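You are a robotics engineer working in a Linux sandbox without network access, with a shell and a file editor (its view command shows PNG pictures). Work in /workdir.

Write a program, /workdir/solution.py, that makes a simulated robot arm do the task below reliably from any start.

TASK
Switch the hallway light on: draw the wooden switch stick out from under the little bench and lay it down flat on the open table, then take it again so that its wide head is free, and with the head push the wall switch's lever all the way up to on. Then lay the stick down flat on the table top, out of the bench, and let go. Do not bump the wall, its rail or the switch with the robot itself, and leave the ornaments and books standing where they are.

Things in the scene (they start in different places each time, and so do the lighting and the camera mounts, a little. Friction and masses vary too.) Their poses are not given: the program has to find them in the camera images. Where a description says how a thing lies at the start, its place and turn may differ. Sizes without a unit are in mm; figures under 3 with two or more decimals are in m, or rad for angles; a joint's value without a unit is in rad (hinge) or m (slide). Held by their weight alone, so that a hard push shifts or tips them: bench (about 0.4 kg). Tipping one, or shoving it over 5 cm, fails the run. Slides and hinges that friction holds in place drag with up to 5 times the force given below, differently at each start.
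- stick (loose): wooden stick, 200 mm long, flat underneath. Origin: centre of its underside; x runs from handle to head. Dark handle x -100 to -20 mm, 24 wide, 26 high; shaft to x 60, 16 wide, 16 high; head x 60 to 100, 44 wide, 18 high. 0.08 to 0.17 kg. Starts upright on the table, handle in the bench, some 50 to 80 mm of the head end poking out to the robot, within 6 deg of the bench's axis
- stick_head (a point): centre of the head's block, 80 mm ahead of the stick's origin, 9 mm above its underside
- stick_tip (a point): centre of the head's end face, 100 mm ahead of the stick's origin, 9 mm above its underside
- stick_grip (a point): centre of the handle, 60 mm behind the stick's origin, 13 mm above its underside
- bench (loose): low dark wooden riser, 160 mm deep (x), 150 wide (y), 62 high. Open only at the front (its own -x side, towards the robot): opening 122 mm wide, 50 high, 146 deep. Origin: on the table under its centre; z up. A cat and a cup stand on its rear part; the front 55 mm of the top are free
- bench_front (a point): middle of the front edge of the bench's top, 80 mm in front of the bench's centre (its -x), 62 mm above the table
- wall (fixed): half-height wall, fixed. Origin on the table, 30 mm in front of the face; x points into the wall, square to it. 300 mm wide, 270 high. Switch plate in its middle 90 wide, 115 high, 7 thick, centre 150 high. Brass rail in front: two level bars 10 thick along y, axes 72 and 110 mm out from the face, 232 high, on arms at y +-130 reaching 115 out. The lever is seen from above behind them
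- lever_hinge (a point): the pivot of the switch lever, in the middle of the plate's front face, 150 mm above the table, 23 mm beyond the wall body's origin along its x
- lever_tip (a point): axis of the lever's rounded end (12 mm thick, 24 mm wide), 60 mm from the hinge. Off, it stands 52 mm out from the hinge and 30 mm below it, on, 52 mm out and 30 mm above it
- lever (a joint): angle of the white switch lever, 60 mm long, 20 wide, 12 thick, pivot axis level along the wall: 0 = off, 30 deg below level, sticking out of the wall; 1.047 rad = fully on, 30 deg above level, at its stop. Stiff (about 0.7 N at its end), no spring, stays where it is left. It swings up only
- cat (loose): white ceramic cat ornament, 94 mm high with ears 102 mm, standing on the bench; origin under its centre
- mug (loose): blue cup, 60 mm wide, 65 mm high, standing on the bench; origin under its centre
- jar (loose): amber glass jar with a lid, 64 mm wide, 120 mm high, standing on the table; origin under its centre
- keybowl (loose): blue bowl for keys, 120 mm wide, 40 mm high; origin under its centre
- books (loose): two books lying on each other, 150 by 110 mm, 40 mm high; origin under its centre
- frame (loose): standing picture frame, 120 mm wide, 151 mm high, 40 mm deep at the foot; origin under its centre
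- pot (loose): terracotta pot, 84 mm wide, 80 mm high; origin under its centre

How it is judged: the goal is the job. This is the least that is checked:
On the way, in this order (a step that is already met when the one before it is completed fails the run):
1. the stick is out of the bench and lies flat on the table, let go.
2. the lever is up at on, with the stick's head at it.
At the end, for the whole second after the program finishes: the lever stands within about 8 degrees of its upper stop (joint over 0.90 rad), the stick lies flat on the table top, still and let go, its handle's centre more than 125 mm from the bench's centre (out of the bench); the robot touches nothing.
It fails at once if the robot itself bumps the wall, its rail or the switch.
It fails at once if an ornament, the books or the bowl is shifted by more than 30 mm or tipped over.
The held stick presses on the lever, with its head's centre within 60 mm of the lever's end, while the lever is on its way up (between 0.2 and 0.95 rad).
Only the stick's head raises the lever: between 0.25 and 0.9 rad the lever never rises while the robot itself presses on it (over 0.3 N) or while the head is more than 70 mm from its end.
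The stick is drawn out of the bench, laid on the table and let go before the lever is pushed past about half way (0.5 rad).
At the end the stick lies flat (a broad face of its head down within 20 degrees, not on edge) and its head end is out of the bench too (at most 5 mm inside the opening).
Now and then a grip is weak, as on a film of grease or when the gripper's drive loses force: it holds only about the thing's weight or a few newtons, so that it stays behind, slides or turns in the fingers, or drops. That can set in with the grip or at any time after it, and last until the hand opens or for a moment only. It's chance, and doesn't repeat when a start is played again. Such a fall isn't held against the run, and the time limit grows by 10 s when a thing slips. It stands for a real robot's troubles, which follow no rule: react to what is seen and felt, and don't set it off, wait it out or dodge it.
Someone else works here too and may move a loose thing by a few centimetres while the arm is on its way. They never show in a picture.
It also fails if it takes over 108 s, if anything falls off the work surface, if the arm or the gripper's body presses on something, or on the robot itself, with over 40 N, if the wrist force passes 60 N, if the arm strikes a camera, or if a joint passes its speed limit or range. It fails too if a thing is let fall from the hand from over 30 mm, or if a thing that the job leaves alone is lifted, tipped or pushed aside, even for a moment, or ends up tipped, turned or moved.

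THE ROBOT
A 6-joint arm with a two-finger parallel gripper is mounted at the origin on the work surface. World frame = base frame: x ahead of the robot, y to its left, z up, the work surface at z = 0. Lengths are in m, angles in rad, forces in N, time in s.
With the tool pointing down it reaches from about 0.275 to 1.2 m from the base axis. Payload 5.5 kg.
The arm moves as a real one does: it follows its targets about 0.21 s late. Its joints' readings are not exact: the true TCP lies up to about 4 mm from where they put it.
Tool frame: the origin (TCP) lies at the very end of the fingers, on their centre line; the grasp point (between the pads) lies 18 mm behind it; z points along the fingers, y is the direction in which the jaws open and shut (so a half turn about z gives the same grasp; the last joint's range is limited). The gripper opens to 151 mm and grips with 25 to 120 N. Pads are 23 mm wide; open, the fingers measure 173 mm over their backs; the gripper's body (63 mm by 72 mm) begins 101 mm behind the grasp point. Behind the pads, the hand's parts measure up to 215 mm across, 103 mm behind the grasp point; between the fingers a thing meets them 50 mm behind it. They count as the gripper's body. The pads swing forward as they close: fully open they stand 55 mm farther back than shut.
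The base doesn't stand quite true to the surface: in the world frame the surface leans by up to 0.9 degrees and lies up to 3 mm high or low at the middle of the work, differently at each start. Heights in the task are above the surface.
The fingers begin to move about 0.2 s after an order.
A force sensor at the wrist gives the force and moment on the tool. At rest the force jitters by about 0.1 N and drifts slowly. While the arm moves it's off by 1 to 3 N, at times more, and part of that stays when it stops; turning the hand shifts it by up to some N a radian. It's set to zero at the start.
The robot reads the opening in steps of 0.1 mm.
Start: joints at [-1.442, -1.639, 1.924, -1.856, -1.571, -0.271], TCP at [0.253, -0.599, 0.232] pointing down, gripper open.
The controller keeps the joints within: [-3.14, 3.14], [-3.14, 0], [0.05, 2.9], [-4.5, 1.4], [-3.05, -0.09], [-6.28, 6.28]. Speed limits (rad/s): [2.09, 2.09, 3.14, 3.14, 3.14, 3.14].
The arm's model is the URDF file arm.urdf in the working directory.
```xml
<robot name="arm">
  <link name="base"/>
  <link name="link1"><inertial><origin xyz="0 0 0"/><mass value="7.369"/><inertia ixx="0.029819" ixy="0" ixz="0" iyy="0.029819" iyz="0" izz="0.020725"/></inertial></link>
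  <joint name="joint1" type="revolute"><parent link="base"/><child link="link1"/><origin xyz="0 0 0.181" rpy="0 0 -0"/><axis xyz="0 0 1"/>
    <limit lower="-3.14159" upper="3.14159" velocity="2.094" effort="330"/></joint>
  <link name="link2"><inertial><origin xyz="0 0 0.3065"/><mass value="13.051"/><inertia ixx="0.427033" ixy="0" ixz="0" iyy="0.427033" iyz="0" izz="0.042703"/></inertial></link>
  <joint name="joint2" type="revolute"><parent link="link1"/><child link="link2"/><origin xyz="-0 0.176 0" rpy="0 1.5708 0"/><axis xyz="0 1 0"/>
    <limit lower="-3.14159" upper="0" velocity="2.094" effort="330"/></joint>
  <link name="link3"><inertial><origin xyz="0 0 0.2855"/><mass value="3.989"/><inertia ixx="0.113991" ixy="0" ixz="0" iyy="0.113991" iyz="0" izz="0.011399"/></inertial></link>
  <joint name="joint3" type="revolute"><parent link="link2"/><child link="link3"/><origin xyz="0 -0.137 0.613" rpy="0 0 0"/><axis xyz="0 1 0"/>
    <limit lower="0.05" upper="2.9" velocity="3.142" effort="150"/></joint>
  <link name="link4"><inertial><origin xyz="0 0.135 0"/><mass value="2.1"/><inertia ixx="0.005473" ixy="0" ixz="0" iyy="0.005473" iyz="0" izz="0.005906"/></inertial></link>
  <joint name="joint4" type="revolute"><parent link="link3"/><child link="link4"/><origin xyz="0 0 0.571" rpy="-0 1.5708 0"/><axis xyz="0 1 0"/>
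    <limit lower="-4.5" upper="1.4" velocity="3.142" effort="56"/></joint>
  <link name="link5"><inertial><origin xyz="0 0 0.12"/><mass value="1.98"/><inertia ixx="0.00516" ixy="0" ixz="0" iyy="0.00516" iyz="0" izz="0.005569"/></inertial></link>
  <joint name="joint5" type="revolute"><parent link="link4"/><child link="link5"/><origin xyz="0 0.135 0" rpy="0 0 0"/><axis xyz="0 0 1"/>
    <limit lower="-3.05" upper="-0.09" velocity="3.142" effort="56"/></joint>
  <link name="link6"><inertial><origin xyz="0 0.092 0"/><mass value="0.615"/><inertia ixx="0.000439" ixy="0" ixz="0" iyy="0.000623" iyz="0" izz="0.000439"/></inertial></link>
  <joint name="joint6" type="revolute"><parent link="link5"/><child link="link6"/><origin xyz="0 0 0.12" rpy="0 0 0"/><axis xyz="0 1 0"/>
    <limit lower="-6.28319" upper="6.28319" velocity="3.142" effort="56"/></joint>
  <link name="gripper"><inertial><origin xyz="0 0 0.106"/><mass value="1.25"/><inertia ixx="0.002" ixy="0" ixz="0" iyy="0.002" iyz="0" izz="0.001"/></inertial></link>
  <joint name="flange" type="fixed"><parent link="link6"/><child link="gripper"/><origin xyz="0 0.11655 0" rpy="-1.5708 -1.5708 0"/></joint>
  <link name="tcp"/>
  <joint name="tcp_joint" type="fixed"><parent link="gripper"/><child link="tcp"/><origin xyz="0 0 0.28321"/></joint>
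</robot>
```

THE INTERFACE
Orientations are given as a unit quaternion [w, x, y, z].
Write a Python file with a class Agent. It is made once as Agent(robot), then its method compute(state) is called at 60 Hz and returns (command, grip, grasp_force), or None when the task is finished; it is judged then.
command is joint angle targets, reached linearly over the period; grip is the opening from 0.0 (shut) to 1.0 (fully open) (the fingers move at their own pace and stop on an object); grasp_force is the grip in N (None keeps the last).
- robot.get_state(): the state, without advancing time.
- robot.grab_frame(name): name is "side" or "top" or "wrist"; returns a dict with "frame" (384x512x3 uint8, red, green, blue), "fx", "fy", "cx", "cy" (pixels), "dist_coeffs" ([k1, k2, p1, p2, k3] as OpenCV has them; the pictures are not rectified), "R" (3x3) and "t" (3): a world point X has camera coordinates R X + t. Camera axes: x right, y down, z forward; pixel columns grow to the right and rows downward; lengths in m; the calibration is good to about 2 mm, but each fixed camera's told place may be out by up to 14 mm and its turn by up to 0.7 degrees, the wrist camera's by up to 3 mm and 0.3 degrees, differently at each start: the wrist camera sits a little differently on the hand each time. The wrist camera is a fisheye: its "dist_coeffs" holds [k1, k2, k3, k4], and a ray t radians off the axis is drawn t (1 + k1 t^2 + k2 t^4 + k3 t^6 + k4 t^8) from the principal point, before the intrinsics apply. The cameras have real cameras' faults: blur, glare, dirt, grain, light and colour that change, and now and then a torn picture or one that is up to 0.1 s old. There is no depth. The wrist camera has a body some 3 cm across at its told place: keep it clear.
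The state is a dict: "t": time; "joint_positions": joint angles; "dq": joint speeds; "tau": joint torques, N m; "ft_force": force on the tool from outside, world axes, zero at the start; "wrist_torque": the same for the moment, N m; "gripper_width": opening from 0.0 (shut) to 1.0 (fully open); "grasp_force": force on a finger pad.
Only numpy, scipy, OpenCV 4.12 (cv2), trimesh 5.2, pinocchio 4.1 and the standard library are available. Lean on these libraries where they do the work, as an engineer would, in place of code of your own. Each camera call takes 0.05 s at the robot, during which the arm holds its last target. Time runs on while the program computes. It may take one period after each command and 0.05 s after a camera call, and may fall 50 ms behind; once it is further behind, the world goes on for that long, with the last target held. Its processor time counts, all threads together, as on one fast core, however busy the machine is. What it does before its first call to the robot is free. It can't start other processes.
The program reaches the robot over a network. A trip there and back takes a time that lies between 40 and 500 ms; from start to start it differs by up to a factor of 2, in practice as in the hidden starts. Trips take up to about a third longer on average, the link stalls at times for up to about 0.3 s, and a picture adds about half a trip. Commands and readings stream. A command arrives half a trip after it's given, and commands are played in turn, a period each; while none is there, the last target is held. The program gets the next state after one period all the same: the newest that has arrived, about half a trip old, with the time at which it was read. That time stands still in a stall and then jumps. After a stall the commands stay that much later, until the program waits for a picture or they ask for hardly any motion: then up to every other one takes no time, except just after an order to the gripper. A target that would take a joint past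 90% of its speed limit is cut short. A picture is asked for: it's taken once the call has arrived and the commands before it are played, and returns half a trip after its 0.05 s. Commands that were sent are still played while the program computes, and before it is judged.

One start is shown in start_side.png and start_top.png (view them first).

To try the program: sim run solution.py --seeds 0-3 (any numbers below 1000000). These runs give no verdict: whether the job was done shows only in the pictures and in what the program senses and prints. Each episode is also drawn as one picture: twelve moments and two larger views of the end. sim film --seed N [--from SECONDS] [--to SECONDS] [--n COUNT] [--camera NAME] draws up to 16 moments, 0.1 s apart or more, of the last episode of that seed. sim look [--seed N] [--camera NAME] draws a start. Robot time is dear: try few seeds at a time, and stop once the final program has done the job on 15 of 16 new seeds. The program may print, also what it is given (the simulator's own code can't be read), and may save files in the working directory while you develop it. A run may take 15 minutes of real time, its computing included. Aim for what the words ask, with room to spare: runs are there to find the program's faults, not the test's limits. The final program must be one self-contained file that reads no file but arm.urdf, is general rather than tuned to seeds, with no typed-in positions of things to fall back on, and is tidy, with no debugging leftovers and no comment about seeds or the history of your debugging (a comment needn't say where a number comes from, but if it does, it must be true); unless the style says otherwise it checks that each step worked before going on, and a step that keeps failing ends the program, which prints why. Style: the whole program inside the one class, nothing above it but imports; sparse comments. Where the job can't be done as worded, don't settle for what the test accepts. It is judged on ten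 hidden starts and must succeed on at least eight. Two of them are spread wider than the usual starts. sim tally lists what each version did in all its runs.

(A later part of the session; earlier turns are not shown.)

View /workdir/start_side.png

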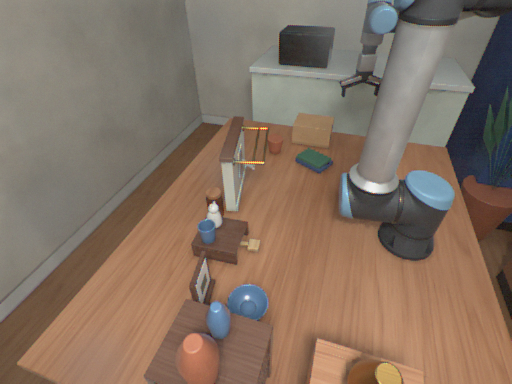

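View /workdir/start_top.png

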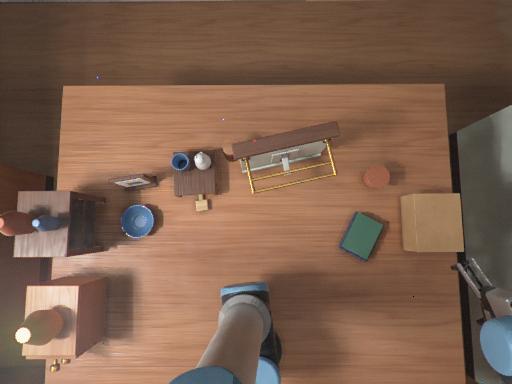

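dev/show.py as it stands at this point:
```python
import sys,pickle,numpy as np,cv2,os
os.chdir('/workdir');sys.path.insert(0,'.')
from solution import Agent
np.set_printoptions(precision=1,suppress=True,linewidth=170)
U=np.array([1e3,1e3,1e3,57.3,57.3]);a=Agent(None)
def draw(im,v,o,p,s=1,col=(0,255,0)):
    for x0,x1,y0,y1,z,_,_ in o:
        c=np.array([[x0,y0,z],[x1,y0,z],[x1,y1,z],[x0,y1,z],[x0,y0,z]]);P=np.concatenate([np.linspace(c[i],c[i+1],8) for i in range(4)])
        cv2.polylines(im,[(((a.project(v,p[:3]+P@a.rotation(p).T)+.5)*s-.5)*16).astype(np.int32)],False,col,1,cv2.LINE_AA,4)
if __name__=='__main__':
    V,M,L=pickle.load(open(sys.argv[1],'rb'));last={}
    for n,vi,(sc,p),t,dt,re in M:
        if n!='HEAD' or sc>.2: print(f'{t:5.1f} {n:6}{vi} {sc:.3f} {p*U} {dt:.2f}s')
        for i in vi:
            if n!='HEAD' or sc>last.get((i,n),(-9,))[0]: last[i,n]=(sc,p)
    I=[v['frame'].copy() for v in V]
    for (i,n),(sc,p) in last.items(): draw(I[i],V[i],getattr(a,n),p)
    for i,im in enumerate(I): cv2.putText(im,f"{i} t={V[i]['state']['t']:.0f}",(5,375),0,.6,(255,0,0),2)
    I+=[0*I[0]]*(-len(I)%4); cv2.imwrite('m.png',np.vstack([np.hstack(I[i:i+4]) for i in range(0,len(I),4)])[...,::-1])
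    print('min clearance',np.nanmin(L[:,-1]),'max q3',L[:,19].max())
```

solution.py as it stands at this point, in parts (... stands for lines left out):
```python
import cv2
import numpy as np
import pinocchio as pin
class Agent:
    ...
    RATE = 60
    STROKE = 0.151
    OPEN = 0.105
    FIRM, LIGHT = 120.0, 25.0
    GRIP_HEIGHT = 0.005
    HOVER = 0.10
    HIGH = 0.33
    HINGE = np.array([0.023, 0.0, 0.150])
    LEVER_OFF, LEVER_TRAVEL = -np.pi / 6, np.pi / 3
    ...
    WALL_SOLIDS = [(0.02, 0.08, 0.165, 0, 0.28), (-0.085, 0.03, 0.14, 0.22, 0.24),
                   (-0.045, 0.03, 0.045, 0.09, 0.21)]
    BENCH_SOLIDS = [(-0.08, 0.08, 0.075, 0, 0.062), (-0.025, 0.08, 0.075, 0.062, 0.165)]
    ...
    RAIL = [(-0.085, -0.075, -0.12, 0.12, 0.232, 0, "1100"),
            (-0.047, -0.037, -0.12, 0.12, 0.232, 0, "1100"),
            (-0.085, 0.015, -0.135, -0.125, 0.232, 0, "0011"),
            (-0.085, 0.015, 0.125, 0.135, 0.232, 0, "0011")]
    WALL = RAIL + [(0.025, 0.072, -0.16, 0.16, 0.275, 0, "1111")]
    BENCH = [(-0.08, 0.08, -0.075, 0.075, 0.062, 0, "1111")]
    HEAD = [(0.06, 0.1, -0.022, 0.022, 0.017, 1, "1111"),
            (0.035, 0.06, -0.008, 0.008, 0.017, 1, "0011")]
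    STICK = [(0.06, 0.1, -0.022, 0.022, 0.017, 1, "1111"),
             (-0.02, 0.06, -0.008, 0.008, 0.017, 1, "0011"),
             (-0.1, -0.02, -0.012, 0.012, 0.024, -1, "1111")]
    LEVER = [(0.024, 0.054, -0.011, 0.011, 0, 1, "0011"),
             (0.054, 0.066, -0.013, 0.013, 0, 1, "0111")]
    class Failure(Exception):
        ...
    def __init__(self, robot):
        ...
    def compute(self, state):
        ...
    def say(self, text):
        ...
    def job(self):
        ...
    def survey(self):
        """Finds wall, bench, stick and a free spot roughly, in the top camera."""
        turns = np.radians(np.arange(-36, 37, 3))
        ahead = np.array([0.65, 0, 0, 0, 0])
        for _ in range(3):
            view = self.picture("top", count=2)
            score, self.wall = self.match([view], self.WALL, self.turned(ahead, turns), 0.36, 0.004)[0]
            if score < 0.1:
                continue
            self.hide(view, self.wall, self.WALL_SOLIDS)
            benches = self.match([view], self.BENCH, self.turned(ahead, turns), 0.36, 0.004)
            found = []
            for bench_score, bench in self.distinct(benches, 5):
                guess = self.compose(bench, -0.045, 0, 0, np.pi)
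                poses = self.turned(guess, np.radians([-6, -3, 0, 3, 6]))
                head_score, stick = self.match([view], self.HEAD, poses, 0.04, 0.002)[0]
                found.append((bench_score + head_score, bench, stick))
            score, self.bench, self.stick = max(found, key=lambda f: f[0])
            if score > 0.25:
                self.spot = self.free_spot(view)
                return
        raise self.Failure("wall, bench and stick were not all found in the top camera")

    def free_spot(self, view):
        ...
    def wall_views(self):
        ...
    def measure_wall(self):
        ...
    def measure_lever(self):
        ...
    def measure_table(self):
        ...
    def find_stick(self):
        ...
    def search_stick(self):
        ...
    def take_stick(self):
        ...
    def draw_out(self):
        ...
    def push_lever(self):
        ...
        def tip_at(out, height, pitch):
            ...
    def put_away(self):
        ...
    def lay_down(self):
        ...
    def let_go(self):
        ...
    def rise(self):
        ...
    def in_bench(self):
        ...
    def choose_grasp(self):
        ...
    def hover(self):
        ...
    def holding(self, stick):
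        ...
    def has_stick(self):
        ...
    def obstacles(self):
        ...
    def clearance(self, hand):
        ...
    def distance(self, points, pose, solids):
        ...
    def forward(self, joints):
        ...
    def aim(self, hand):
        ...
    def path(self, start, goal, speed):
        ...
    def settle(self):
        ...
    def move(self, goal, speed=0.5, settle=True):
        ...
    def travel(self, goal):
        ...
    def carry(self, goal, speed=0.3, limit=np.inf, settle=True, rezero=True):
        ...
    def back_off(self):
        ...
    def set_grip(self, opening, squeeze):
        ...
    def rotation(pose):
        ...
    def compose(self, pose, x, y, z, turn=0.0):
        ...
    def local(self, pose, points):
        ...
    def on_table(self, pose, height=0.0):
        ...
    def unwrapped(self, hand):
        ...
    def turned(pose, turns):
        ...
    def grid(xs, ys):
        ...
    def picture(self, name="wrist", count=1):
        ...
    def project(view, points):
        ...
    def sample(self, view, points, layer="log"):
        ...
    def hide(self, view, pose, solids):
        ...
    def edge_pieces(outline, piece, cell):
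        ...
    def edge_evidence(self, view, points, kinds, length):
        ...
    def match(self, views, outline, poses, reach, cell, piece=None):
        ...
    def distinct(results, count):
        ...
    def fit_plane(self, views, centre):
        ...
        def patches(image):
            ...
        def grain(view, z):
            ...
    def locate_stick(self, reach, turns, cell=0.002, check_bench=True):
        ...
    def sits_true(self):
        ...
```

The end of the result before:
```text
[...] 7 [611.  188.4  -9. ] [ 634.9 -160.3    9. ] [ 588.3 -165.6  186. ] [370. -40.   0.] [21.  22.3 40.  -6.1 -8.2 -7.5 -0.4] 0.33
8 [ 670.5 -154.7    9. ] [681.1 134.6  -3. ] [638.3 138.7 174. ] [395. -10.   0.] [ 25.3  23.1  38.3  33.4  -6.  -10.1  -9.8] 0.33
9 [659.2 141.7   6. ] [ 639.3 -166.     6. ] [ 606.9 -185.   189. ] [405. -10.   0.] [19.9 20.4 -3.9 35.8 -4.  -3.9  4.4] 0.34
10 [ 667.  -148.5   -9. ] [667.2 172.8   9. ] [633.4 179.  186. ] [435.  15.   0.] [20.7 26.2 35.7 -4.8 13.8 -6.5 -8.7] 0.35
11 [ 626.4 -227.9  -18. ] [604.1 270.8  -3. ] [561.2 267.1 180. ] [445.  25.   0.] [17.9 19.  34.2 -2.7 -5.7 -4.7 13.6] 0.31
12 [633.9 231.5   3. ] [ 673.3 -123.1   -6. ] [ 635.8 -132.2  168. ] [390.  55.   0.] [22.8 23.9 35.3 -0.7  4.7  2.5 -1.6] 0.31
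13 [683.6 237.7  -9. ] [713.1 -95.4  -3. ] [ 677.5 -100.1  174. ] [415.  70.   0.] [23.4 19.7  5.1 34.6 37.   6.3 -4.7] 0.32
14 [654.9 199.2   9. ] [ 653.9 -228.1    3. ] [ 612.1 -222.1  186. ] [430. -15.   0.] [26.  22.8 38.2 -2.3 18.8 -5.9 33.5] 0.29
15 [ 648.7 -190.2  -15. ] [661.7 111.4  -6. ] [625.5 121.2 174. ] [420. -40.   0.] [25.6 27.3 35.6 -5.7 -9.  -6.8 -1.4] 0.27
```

```bash
cd /workdir; sed -i 's/if score > 0.25:/if score > 0.35:/' solution.py; sim run dev/dbg.py --seeds 1 | tee o.txt; python3 dev/show.py $(grep -o '/workdir/data/r_.*pkl' o.txt)
```

View /workdir/m.png

```text
seed 1: ran (55.73 s, 0.51 s of it while the program computed)
  peaks (forces smoothed over 0.04 s; joint_speed as a share of its limit): {'wrist_N': 34.9, 'joint_speed': 0.5}
  printed:
    /workdir/data/r_65419672.pkl
    [  9.7 s] plane 0.91 slopes [-15.   0.] z 2.8
    [ 14.5 s] contact [  5.7  -2.1 -12.8] stick [ 621.6 -110.8    8.7 -186.     0. ] above 8.2
    [ 15.1 s] the stick slipped from the fingers
    [ 20.8 s] contact [  6.9  -2.8 -14.3] stick [ 623.9 -109.1    8.7 -187.     0. ] above 8.2
    [ 21.5 s] the stick slipped from the fingers
    [ 27.3 s] contact [  5.9  -2.4 -12.8] stick [ 624.6 -108.5    8.7 -189.     0. ] above 8.2
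    [ 27.9 s] the stick slipped from the fingers
    [ 33.6 s] contact [  6.   -2.5 -12.4] stick [ 627.4 -106.9    8.6 -190.     0. ] above 8.2
    [ 34.3 s] the stick slipped from the fingers
    [ 40.0 s] the stick slipped from the fingers
    [ 45.6 s] contact [  5.8  -2.3 -12.3] stick [ 627.3 -105.7    8.6 -195.     0. ] above 8.2
    [ 46.3 s] the stick slipped from the fingers
    [ 52.0 s] contact [  6.   -2.6 -12.5] stick [ 629.8 -102.9    8.6 -196.     0. ] above 8.2
    [ 52.8 s] the stick slipped from the fingers
    [ 54.2 s] giving up: the lever is still not on after repeated tries
seed 1 drawn, picture: /workdir/pics/film_26_1.png
1 run
  0.0 WALL  [0] 0.213 [622.2 226.4   0.    9.    0. ] 0.22s
  0.0 BENCH [0] 0.216 [ 664.3 -108.9    0.    -3.     0. ] 0.09s
  0.0 HEAD  [0] 0.364 [610.1 -99.5   0.  174.    0. ] 0.00s
  5.9 RAIL  [1, 2] 0.235 [631.6 220.    0.   10.5   0. ] 0.02s
  5.9 RAIL  [1, 2] 0.160 [631.4 221.    3.   10.5   0. ] 0.03s
  5.9 RAIL  [1, 2] 0.161 [631.4 221.    3.   11.    0. ] 0.02s
  5.9 RAIL  [1, 2] 0.165 [631.4 221.    5.   11.    0. ] 0.03s
  5.9 RAIL  [1, 2] 0.168 [631.4 221.    5.   10.8   0. ] 0.02s
 10.9 BENCH [5] 0.124 [ 681.7 -121.8   -0.1   -3.     0. ] 0.01s
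 10.9 STICK [5] 0.177 [ 622.9 -110.9    0.7  174.     0. ] 0.02s
 10.9 STICK [5] 0.163 [ 622.9 -110.9    1.7 -186.     0. ] 0.02s
 12.9 STICK [6] 0.163 [ 622.9 -110.9    0.5 -186.     0. ] 0.00s
 12.9 STICK [6] 0.151 [ 623.  -110.5    1.7 -185.     0. ] 0.02s
 17.3 BENCH [7] 0.120 [ 681.7 -121.8   -0.4   -3.     0. ] 0.01s
 17.3 STICK [7] 0.172 [ 624.7 -107.8    0.5 -186.     0. ] 0.02s
 17.3 STICK [7] 0.156 [ 624.5 -109.2    1.7 -187.     0. ] 0.02s
 19.2 STICK [8] 0.167 [ 624.5 -109.2    0.5 -187.     0. ] 0.00s
 19.2 STICK [8] 0.153 [ 624.5 -109.2    1.7 -187.     0. ] 0.02s
 23.6 BENCH [9] 0.129 [ 681.7 -121.8   -0.4   -3.     0. ] 0.01s
 23.6 STICK [9] 0.169 [ 626.3 -106.     0.5 -187.     0. ] 0.02s
 23.6 STICK [9] 0.153 [ 626.  -108.8    1.7 -189.     0. ] 0.02s
 25.6 STICK [10] 0.165 [ 626.  -108.8    0.5 -189.     0. ] 0.00s
 25.6 STICK [10] 0.151 [ 626.9 -108.9    1.7 -189.     0. ] 0.02s
 30.1 BENCH [11] 0.126 [ 681.7 -121.8   -0.4   -3.     0. ] 0.01s
 30.1 STICK [11] 0.168 [ 627.9 -105.6    0.5 -189.     0. ] 0.02s
 30.1 STICK [11] 0.152 [ 628.7 -107.1    1.6 -190.     0. ] 0.02s
 32.0 STICK [12] 0.157 [ 628.7 -107.1    0.4 -190.     0. ] 0.00s
 32.0 STICK [12] 0.143 [ 628.7 -107.1    1.6 -190.     0. ] 0.02s
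 36.4 BENCH [13] 0.131 [ 681.7 -121.8   -0.4   -3.     0. ] 0.01s
 36.4 STICK [13] 0.165 [ 630.7 -103.9    0.4 -190.     0. ] 0.02s
 36.4 STICK [13] 0.152 [ 630.4 -105.3    1.6 -191.     0. ] 0.02s
 38.3 STICK [14] 0.151 [ 630.4 -105.3    0.4 -191.     0. ] 0.00s
 38.3 STICK [14] 0.146 [ 630.1 -106.7    1.6 -192.     0. ] 0.02s
 42.1 BENCH [15] 0.130 [ 681.7 -121.8   -0.4   -3.     0. ] 0.01s
 42.1 STICK [15] 0.165 [ 627.6 -106.8    0.4 -195.     0. ] 0.02s
 42.1 STICK [15] 0.151 [ 627.9 -105.8    1.6 -195.     0. ] 0.02s
 44.0 STICK [16] 0.155 [ 627.9 -105.8    0.4 -195.     0. ] 0.00s
 44.0 STICK [16] 0.145 [ 628.3 -104.1    1.6 -193.     0. ] 0.02s
 48.4 BENCH [17] 0.131 [ 681.7 -121.8   -0.4   -3.     0. ] 0.01s
 48.4 STICK [17] 0.168 [ 630.2 -102.6    0.4 -195.     0. ] 0.02s
 48.4 STICK [17] 0.151 [ 631.1 -103.3    1.6 -196.     0. ] 0.02s
 50.3 STICK [18] 0.136 [ 631.1 -103.3    0.4 -196.     0. ] 0.00s
 50.3 STICK [18] 0.139 [ 631.2 -102.9    1.6 -195.     0. ] 0.02s
min clearance 0.019352577596624104 max q3 2.4218136639408088
```

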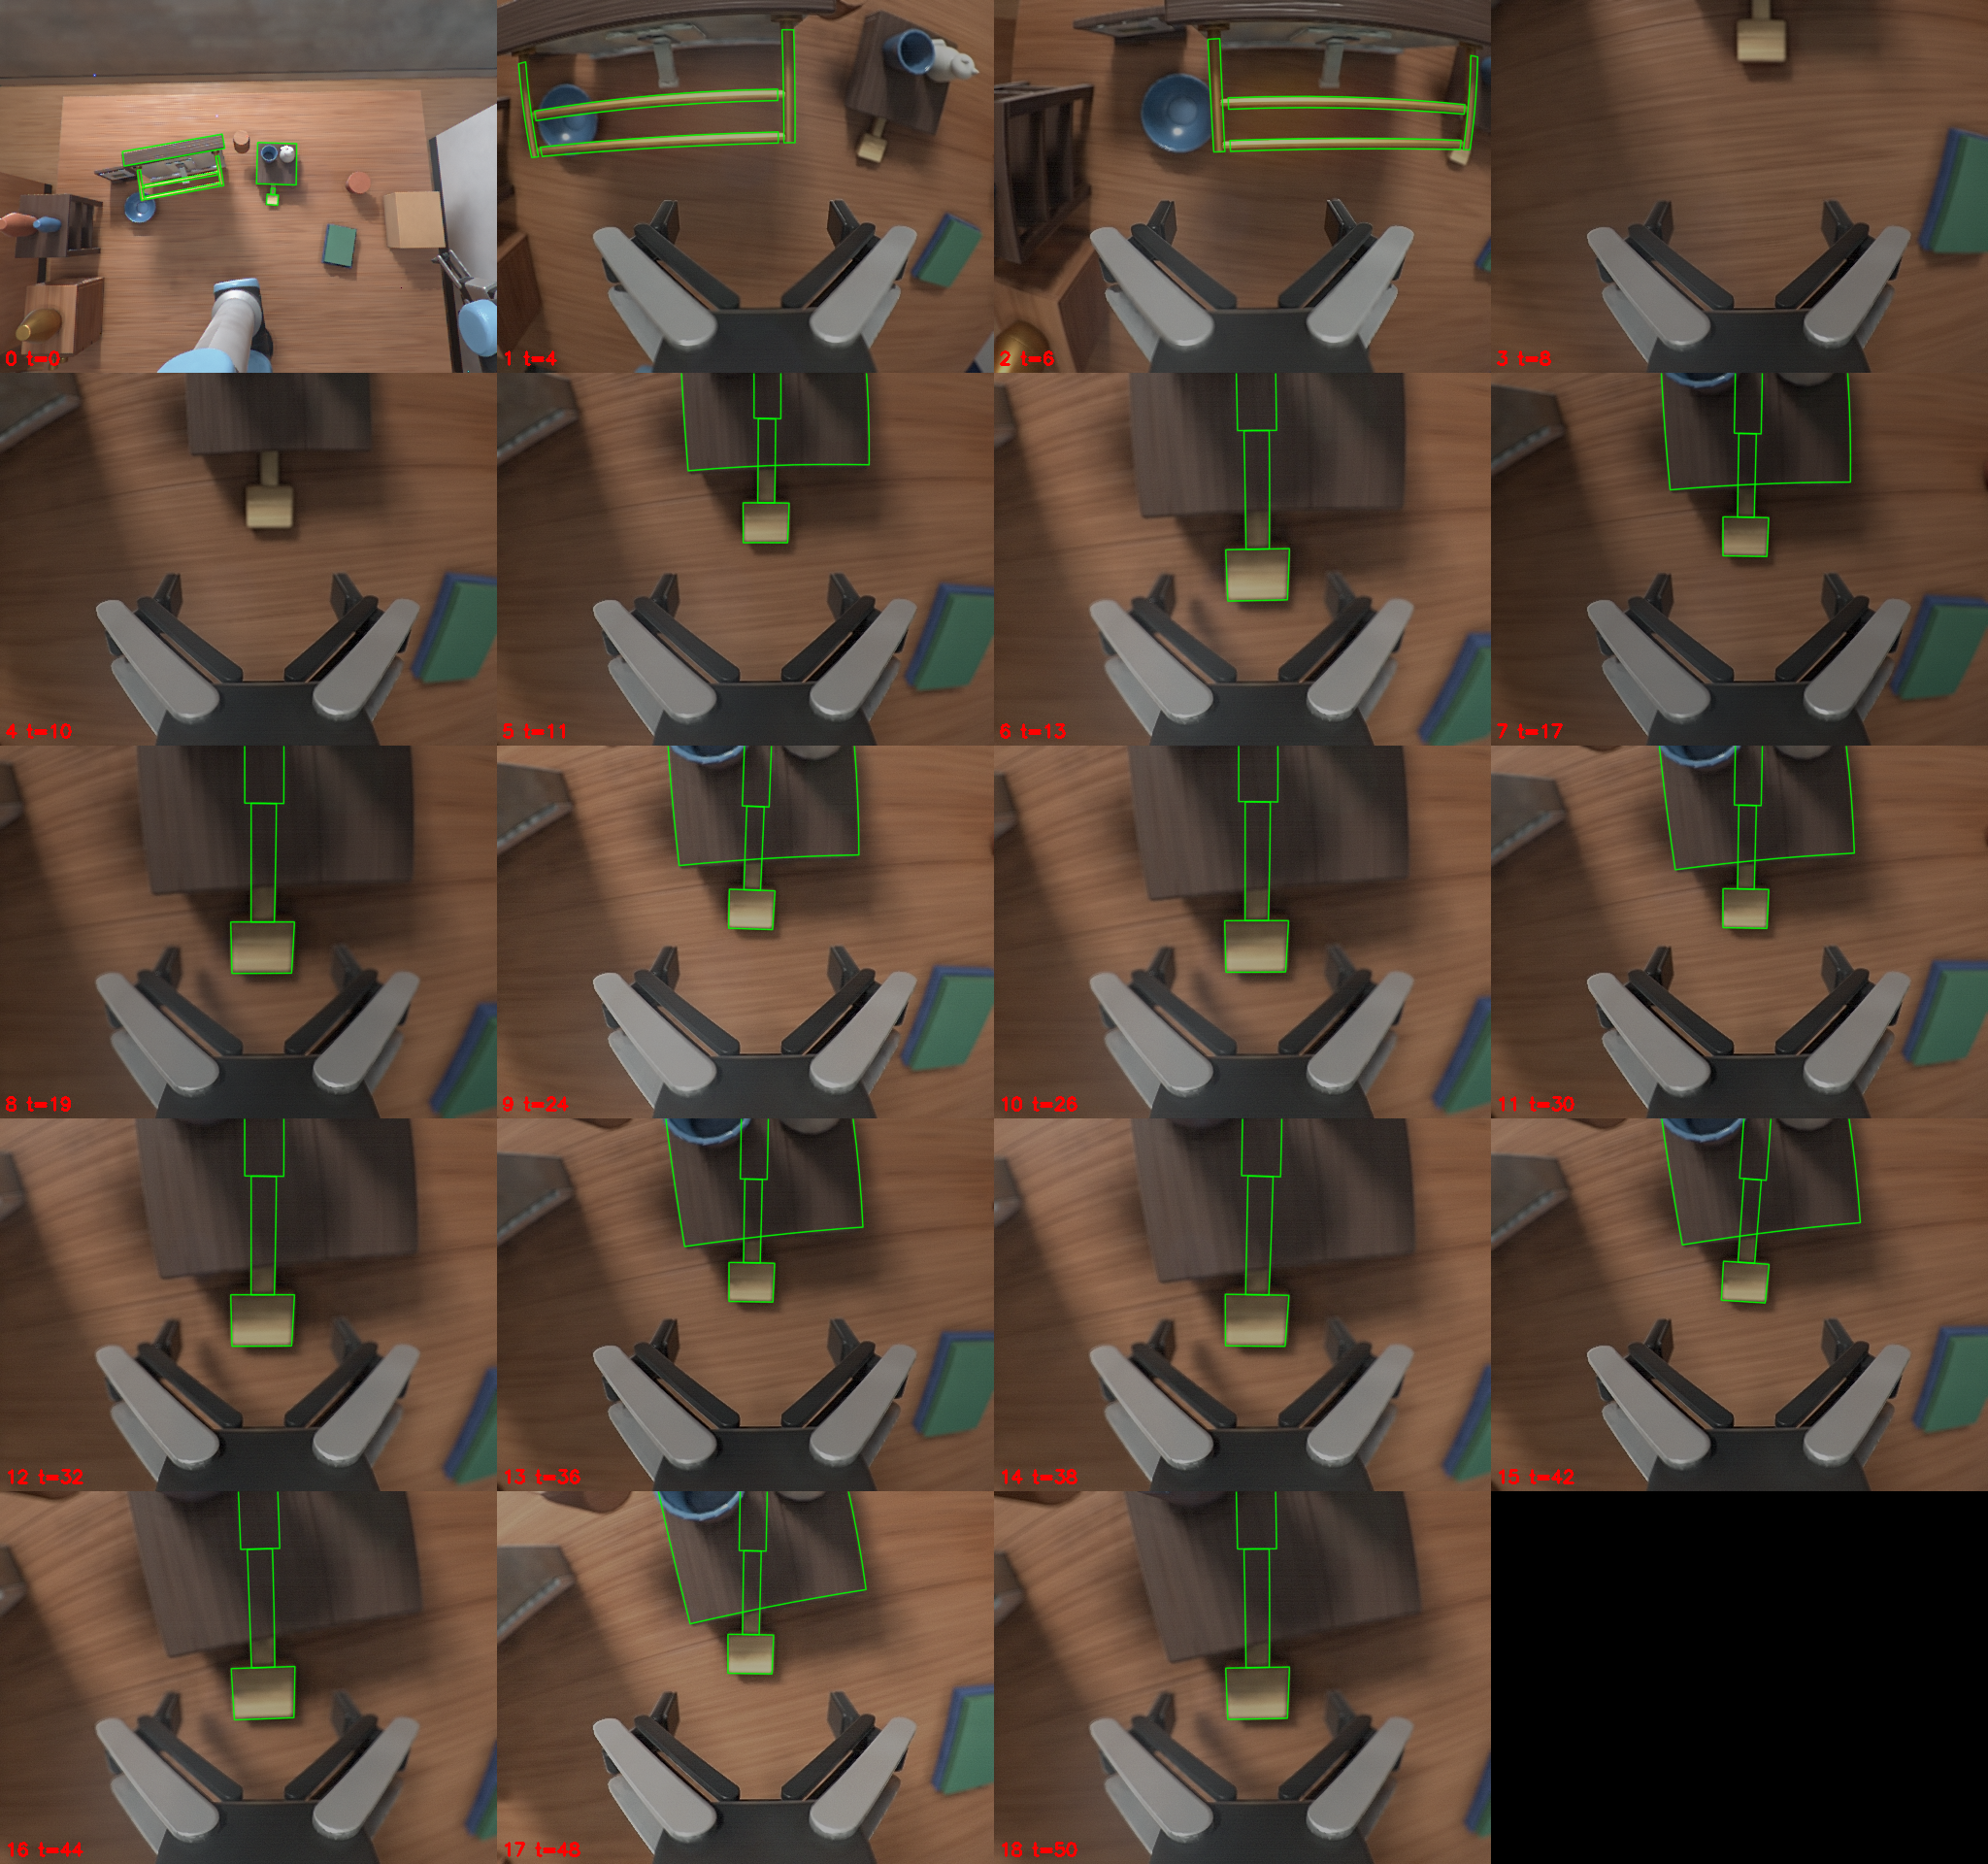

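```bash
cd /workdir; cat > dev/tr.py <<'E'
import sys,pickle,numpy as np
np.set_printoptions(precision=2,suppress=True,linewidth=170)
V,M,L=pickle.load(open(sys.argv[1],'rb'));a,b,k=float(sys.argv[2]),float(sys.argv[3]),int(sys.argv[4])
for r in L[(L[:,0]>a)&(L[:,0]<b)][::k]: print(f'{r[0]:.2f} F',r[1:4].round(1),'M',r[4:7],f'w {r[7]:.1f} g {r[8]:.0f} cmd z {r[11]*1e3:.1f} p {r[13]:.2f} act',(r[14:17]*1e3).round(1))
E
python3 dev/tr.py data/r_65419672.pkl 12.8 16.2 4
```

```text
12.84 F [0.3 0.9 0.2] M [ 0.   -0.    0.01] w 105.0 g 0 cmd z 6.7 p 0.00 act [ 538.4 -102.     7.1]
13.22 F [0.4 0.6 0.3] M [0.01 0.   0.01] w 105.0 g 0 cmd z 6.7 p 0.00 act [ 538.4 -102.1    6.7]
13.30 F [0.2 0.8 0.3] M [ 0.   -0.    0.01] w 105.0 g 0 cmd z 6.7 p 0.00 act [ 538.4 -102.1    6.7]
13.38 F [0.2 0.8 0.3] M [ 0.   -0.    0.01] w 105.0 g 0 cmd z 6.7 p 0.00 act [ 538.4 -102.1    6.7]
13.42 F [0.2 0.7 0.2] M [0.01 0.01 0.01] w 105.0 g 0 cmd z 6.7 p 0.00 act [ 538.4 -102.1    6.7]
13.47 F [0.2 0.7 0.2] M [ 0.01 -0.01  0.01] w 105.0 g 0 cmd z 6.7 p 0.00 act [ 538.4 -102.1    6.7]
13.58 F [0.1 0.6 0. ] M [-0.   -0.02  0.01] w 102.4 g 0 cmd z 6.7 p 0.00 act [ 538.4 -102.1    6.7]
13.64 F [ 0.3  0.7 -0.1] M [ 0.01 -0.    0.01] w 93.4 g 0 cmd z 6.7 p 0.00 act [ 538.4 -102.     6.7]
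13.71 F [ 0.3  0.7 -0.1] M [-0.   -0.01  0.01] w 82.7 g 0 cmd z 6.7 p 0.00 act [ 538.4 -102.1    6.7]
13.77 F [ 0.3  0.8 -0. ] M [-0.   -0.01  0.02] w 73.4 g 0 cmd z 6.7 p 0.00 act [ 538.4 -102.1    6.7]
13.83 F [0.3 0.6 0. ] M [-0.01 -0.01  0.01] w 62.7 g 0 cmd z 6.7 p 0.00 act [ 538.4 -102.1    6.7]
13.86 F [ 0.3  0.8 -0. ] M [ 0.   -0.01  0.01] w 58.6 g 0 cmd z 6.7 p 0.00 act [ 538.4 -102.     6.7]
13.96 F [-8.1  3.1 33.4] M [ 0.58  2.74 -0.12] w 43.0 g 24 cmd z 6.7 p 0.00 act [ 538.4 -102.1    6.7]
14.04 F [-5.8  2.2 25.8] M [0.74 2.51 0.05] w 37.2 g 124 cmd z 6.7 p 0.00 act [ 539.8 -102.9    8.1]
14.11 F [-5.5  2.2 27. ] M [0.74 2.38 0.05] w 37.2 g 124 cmd z 6.7 p 0.00 act [ 539.7 -102.9    8.1]
14.18 F [-5.5  2.2 26.9] M [0.74 2.36 0.05] w 37.2 g 124 cmd z 6.8 p -0.00 act [ 539.7 -102.9    8.1]
14.24 F [-5.4  2.3 26.8] M [0.73 2.34 0.05] w 37.2 g 124 cmd z 8.5 p -0.00 act [ 539.7 -102.9    8.1]
14.28 F [-5.4  2.3 26.9] M [0.73 2.35 0.05] w 37.2 g 124 cmd z 11.3 p -0.00 act [ 539.7 -102.9    8.1]
14.38 F [-5.5  2.3 26.9] M [0.74 2.35 0.06] w 37.2 g 124 cmd z 13.4 p -0.00 act [ 539.7 -102.9    8.1]
14.44 F [-5.2  2.1 25.9] M [0.68 2.2  0.05] w 37.2 g 124 cmd z 13.7 p -0.00 act [ 539.7 -102.9    8.1]
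14.48 F [-1.8  0.9 18.8] M [0.13 0.87 0.04] w 37.2 g 124 cmd z 13.7 p -0.00 act [ 539.7 -102.9    8.2]
14.57 F [-0.   1.5 -1.5] M [0.01 0.03 0.01] w 36.9 g 126 cmd z 8.2 p -0.00 act [ 539.  -102.4    8.5]
14.64 F [ 0.3  1.2 -1.2] M [0.05 0.17 0.02] w 36.9 g 126 cmd z 8.2 p -0.00 act [ 538.3 -102.     9.5]
14.70 F [ 0.8  0.7 -1.2] M [0.03 0.11 0.01] w 36.9 g 126 cmd z 8.2 p -0.00 act [ 538.3 -102.    10.8]
14.78 F [ 0.5  0.8 -0.9] M [0.04 0.16 0.01] w 36.9 g 126 cmd z 8.2 p -0.00 act [ 538.1 -102.    12.1]
14.81 F [ 0.1  0.7 -0.5] M [0.05 0.18 0.01] w 36.9 g 126 cmd z 8.2 p -0.00 act [ 538.2 -102.1   12.2]
14.91 F [ 0.3  0.7 -1.1] M [0.02 0.12 0.01] w 36.9 g 126 cmd z 8.2 p -0.00 act [ 538.7 -102.4   10.6]
14.97 F [ 0.3  0.5 -1.2] M [0.01 0.1  0.01] w 36.9 g 126 cmd z 8.2 p -0.00 act [ 539.  -102.5    9.6]
15.04 F [ 0.2  0.5 -1. ] M [0.02 0.09 0.02] w 36.9 g 126 cmd z 8.2 p -0.00 act [ 539.2 -102.6    8.9]
15.08 F [ 0.2  0.4 -0.6] M [0.02 0.07 0.02] w 36.9 g 126 cmd z 8.2 p -0.00 act [ 539.4 -102.7    8.7]
15.12 F [-0.   0.3 -0.5] M [0.02 0.06 0.02] w 36.9 g 126 cmd z 8.2 p -0.00 act [ 539.4 -102.7    8.5]
15.23 F [-1.1  1.1  3.5] M [0.16 0.46 0.02] w 36.9 g 127 cmd z 8.2 p -0.00 act [ 539.7 -102.9    8.4]
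15.31 F [-1.1  1.2  3.9] M [0.18 0.51 0.02] w 36.9 g 127 cmd z 8.2 p -0.00 act [ 539.8 -102.9    8.4]
15.37 F [-1.   0.9  4.3] M [0.19 0.54 0.03] w 36.9 g 127 cmd z 8.2 p -0.00 act [ 539.8 -102.9    8.4]
15.43 F [-1.1  1.1  4.5] M [0.19 0.56 0.02] w 36.9 g 127 cmd z 8.2 p -0.00 act [ 539.9 -103.     8.4]
15.51 F [-1.1  1.2  4.5] M [0.2  0.57 0.02] w 36.9 g 127 cmd z 8.2 p -0.00 act [ 539.9 -103.     8.4]
15.53 F [-1.2  1.1  4.5] M [0.2  0.58 0.02] w 36.9 g 127 cmd z 8.2 p -0.00 act [ 539.9 -103.     8.4]
15.63 F [-0.2  0.8 -0.6] M [0.11 0.05 0.  ] w 44.6 g 0 cmd z 8.2 p -0.00 act [ 539.7 -102.9    8.2]
15.68 F [ 0.1  0.6 -0.1] M [0.01 0.01 0.01] w 52.5 g 0 cmd z 8.2 p -0.00 act [ 539.7 -102.9    8.2]
15.77 F [0.2 0.5 0.1] M [0.01 0.01 0.01] w 65.9 g 0 cmd z 8.2 p -0.00 act [ 539.7 -102.9    8.2]
15.84 F [0.1 0.4 0.1] M [0.01 0.01 0.01] w 77.9 g 0 cmd z 8.2 p -0.00 act [ 539.7 -102.9    8.2]
15.91 F [0.1 0.6 0.2] M [0.02 0.01 0.  ] w 88.5 g 0 cmd z 8.2 p -0.00 act [ 539.7 -102.9    8.2]
15.97 F [-0.   0.6  0.2] M [0.01 0.01 0.01] w 98.0 g 0 cmd z 8.2 p -0.00 act [ 539.7 -102.9    8.2]
16.04 F [ 0.   0.5 -0.1] M [0.01 0.   0.01] w 104.9 g 0 cmd z 8.2 p -0.00 act [ 539.7 -102.9    8.2]
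16.11 F [-0.   0.3 -0. ] M [0.   0.01 0.01] w 105.0 g 0 cmd z 8.2 p -0.00 act [ 539.7 -102.9    8.2]
16.15 F [ 0.2  0.5 -0. ] M [0.01 0.01 0.01] w 105.0 g 0 cmd z 8.2 p -0.00 act [ 539.7 -102.9    8.2]
```

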